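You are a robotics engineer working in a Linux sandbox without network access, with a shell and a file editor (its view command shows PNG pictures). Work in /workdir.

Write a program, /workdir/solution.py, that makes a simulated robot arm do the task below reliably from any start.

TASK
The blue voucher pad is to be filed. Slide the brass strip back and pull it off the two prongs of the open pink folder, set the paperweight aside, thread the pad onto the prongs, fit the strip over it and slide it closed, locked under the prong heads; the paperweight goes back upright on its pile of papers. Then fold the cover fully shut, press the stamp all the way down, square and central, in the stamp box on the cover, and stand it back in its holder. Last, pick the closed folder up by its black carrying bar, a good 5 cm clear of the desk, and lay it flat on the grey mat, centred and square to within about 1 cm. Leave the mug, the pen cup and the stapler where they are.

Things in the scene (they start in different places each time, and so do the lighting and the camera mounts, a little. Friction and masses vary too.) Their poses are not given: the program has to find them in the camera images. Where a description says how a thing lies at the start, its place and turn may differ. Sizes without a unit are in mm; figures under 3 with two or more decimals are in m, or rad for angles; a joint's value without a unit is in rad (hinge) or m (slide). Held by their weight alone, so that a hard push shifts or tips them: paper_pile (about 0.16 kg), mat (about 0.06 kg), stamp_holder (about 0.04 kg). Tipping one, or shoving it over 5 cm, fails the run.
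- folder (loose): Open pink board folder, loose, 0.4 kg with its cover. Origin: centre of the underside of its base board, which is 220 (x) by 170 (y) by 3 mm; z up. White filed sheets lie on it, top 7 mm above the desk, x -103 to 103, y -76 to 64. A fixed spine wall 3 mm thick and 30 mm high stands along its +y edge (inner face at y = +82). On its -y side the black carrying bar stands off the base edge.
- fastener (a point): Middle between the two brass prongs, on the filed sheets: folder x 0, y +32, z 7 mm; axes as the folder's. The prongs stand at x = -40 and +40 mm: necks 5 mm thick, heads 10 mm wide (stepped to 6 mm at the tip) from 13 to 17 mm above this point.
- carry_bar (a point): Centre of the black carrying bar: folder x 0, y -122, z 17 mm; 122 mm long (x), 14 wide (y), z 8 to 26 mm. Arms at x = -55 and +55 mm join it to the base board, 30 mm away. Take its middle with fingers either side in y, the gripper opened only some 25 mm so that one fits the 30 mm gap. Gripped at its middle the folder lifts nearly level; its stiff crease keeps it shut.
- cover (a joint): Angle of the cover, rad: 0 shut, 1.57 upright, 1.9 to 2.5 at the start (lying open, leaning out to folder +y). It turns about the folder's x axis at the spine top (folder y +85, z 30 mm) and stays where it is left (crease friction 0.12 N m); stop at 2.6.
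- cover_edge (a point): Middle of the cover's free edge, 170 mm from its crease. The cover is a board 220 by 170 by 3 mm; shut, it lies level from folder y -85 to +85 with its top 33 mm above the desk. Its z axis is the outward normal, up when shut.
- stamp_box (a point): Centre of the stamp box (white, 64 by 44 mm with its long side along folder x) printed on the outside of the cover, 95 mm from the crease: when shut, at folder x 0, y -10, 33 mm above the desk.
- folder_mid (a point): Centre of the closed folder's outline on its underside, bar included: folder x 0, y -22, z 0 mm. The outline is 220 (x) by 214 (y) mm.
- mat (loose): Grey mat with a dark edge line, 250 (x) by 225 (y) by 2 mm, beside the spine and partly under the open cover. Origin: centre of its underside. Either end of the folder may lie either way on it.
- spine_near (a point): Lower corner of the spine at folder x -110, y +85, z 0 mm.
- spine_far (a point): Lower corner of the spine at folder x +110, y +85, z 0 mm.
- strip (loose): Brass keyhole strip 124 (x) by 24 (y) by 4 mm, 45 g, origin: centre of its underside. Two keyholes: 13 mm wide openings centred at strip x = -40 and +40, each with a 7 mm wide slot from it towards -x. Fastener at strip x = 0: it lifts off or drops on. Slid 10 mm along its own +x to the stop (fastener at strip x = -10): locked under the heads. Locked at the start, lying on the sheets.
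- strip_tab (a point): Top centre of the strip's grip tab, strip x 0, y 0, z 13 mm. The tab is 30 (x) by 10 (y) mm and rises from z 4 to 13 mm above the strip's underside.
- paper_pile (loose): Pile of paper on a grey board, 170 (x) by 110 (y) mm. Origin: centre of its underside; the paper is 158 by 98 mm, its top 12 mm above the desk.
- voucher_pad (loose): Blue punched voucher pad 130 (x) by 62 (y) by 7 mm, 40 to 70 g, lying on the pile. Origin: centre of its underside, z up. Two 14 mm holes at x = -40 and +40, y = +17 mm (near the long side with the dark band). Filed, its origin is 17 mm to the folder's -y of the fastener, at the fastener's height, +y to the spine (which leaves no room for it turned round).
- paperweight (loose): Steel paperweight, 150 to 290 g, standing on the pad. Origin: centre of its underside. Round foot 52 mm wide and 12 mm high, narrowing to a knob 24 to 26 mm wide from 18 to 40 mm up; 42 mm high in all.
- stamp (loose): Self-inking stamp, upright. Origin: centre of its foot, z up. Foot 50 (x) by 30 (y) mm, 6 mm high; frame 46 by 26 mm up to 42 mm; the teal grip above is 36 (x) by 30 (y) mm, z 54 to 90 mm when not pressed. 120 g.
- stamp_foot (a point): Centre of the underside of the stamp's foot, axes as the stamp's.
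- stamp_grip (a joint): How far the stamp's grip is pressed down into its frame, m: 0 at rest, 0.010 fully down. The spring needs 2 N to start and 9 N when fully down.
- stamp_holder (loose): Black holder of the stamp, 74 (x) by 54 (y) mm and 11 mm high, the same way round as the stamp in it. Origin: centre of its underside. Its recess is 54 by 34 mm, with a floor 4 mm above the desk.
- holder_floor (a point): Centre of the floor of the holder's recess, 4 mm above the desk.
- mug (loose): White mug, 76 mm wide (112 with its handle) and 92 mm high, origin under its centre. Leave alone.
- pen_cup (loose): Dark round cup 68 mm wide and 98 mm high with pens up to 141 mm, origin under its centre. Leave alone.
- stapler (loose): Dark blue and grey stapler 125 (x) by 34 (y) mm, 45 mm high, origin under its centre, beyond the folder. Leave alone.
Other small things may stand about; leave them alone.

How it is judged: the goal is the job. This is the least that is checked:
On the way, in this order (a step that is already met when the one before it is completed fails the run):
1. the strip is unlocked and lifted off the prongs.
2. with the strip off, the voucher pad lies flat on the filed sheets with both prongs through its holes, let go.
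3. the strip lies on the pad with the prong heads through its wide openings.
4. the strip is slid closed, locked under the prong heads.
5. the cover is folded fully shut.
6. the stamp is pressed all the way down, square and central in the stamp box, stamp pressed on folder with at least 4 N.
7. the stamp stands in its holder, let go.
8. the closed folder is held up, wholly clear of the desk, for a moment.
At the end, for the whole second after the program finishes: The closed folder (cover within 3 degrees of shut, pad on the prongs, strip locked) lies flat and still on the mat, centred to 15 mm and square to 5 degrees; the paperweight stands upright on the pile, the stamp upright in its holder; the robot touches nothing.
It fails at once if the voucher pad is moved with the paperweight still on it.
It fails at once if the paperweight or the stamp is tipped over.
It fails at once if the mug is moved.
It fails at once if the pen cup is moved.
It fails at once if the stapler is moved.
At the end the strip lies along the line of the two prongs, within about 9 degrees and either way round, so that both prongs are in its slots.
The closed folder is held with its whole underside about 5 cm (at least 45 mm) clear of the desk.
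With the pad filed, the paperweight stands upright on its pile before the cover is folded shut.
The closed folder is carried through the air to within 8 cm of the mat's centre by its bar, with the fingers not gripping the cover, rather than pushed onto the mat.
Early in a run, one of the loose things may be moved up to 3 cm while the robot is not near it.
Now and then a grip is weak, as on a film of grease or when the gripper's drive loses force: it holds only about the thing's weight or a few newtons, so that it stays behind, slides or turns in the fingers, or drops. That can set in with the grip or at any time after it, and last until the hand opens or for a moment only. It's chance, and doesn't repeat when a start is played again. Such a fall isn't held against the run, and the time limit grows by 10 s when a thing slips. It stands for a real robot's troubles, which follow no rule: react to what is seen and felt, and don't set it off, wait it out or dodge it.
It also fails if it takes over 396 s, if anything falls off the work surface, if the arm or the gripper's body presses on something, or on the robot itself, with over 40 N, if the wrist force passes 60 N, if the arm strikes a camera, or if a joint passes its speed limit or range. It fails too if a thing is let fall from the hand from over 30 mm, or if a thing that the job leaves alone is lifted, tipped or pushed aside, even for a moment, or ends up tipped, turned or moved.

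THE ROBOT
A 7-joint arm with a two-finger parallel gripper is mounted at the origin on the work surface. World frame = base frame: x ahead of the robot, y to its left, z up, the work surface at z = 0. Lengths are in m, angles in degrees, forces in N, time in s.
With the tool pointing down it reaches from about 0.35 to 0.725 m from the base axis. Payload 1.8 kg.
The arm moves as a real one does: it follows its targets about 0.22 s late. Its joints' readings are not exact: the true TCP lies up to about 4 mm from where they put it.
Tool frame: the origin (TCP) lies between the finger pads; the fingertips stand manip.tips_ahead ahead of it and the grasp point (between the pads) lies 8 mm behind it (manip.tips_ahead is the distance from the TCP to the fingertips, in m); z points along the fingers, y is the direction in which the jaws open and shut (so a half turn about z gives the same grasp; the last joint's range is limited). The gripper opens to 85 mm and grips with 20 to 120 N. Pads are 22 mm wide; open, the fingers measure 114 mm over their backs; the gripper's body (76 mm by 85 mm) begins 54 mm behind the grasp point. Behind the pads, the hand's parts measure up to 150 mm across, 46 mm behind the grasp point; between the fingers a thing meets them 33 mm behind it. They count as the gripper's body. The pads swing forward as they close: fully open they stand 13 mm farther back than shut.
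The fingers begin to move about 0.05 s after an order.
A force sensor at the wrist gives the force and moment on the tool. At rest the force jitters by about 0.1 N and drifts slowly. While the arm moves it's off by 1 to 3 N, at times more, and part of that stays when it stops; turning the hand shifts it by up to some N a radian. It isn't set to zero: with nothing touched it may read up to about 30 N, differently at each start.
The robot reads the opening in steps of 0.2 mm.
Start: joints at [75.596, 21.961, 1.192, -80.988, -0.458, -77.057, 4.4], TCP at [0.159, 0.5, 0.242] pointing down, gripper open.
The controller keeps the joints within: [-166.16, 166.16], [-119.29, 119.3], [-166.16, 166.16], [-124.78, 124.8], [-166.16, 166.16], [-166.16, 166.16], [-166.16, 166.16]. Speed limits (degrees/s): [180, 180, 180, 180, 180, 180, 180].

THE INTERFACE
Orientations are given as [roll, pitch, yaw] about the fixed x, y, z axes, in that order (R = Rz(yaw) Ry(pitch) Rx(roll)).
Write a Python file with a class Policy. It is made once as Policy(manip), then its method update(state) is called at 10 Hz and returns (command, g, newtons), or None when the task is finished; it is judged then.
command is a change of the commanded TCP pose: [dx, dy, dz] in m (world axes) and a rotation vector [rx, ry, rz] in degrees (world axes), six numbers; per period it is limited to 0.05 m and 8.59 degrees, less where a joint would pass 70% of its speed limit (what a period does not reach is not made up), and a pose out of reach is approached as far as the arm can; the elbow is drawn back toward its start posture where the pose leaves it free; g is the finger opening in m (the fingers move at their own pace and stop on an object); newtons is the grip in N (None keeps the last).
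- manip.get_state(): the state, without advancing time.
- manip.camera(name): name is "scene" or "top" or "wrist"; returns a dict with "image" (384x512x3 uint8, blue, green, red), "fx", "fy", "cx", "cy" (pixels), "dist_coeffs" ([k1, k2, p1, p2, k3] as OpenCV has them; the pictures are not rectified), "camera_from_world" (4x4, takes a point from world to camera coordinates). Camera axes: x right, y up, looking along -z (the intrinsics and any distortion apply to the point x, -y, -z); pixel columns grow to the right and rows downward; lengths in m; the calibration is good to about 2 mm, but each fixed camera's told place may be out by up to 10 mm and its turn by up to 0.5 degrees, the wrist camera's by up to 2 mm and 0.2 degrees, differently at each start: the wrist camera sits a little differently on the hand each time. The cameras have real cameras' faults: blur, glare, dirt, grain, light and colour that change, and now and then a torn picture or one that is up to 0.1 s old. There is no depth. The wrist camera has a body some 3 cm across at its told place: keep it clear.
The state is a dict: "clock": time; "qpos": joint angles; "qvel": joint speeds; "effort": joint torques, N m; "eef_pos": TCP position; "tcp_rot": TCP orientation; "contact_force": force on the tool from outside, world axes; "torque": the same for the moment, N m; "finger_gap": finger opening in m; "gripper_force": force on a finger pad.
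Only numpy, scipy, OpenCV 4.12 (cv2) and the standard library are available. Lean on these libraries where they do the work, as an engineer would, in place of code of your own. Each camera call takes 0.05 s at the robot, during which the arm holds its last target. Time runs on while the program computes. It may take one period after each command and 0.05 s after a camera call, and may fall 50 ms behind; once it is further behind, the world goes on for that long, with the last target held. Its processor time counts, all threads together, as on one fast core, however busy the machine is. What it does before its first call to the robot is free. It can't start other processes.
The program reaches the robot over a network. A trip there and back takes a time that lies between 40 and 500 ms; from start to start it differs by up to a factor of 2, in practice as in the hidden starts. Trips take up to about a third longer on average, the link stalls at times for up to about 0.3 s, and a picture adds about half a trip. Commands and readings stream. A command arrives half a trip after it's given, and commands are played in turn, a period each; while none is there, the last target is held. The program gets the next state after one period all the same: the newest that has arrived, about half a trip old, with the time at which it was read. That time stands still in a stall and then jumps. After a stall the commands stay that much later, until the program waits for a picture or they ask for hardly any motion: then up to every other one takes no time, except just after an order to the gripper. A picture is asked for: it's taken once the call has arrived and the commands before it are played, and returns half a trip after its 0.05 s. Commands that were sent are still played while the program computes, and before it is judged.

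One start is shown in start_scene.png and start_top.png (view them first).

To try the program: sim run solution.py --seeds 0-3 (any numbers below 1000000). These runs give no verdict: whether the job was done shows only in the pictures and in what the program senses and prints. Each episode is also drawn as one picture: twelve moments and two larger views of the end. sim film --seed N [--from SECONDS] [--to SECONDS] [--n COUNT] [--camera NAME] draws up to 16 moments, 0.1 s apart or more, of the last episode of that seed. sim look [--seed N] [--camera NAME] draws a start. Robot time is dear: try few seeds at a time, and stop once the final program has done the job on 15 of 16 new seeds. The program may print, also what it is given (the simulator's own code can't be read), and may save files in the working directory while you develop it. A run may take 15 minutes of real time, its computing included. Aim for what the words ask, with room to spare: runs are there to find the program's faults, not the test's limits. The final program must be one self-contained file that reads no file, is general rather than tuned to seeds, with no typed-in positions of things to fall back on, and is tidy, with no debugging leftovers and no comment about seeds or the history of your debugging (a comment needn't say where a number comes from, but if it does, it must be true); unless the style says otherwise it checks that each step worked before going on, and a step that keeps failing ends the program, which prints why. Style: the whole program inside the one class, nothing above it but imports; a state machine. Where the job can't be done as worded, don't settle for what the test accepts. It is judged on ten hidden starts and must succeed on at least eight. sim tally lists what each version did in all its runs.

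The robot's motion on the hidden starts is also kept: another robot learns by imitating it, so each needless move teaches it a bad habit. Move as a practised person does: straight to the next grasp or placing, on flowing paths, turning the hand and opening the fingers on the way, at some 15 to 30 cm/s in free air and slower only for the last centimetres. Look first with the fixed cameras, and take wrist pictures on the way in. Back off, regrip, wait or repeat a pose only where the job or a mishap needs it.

```bash
cd /workdir; ls -la; sim --help; nproc; python3 -c "import cv2,scipy,numpy;print(cv2.__version__,scipy.__version__,numpy.__version__)"; pip list 2>/dev/null | head -50
```

View /workdir/start_scene.png

View /workdir/start_top.png

```text
total 412
drwxr-xr-x  3 agent agent   4096 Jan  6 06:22 .
drwxr-xr-x 23 root  root    4096 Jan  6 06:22 ..
drwxr-xr-x  2 agent agent   4096 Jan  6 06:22 pics
-rw-r--r--  1 agent agent 171799 Jan  1  1970 start_scene.png
-rw-r--r--  1 agent agent 235360 Jan  1  1970 start_top.png
usage: sim [-h] {run,look,film,tally} ...

positional arguments:
  {run,look,film,tally}

options:
  -h, --help            show this help message and exit
4
4.12.0 1.16.1 2.3.5
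```

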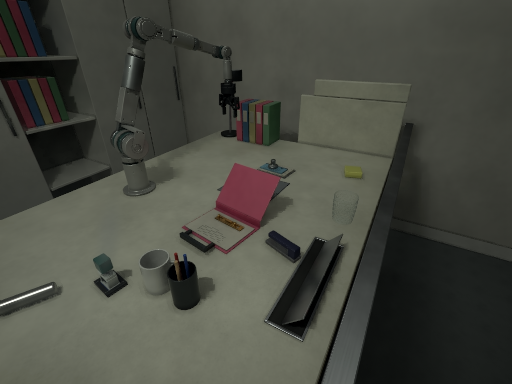

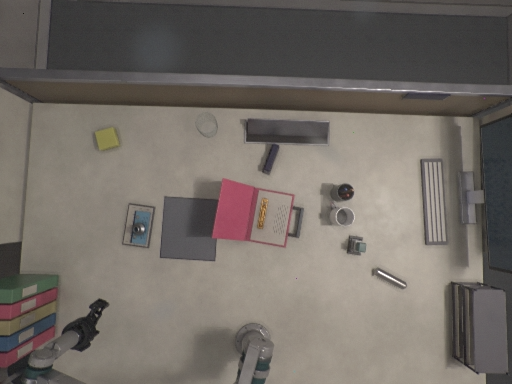

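```bash
cd /workdir; for c in run look film tally; do sim $c --help; done; ls pics; sim tally; which python3; python3 -c "import matplotlib" 
```

```bash
cd /workdir; time sim look --seed 1 --camera top; sim look --seed 1 --camera wrist; sim look --seed 2; ls -la pics
```

```text
usage: sim run [-h] [--seeds SEEDS] [--film] program

positional arguments:
  program

options:
  -h, --help     show this help message and exit
  --seeds SEEDS
  --film
usage: sim look [-h] [--seed SEED] [--camera CAMERA]

options:
  -h, --help       show this help message and exit
  --seed SEED
  --camera CAMERA
usage: sim film [-h] [--seed SEED] [--from START] [--to STOP] [--n N]
                [--camera CAMERA]

options:
  -h, --help       show this help message and exit
  --seed SEED
  --from START
  --to STOP
  --n N
  --camera CAMERA
usage: sim tally [-h] [program]

positional arguments:
  program

options:
  -h, --help  show this help message and exit
no runs yet
/bin/python3
Traceback (most recent call last):
  File "<string>", line 1, in <module>
    import matplotlib
ModuleNotFoundError: No module named 'matplotlib'
```

```text
picture: /workdir/pics/look_1.png
picture: /workdir/pics/look_2.png
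picture: /workdir/pics/look_3.png
total 600
drwxr-xr-x 2 agent agent   4096 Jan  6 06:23 .
drwxr-xr-x 3 agent agent   4096 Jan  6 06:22 ..
-rw-r--r-- 1 agent agent 216460 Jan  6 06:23 look_1.png
-rw-r--r-- 1 agent agent 189166 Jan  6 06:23 look_2.png
-rw-r--r-- 1 agent agent 196113 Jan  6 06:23 look_3.png

real	0m5.916s
user	0m0.072s
sys	0m0.008s
```

View /workdir/pics/look_1.png

View /workdir/pics/look_2.png

View /workdir/pics/look_3.png

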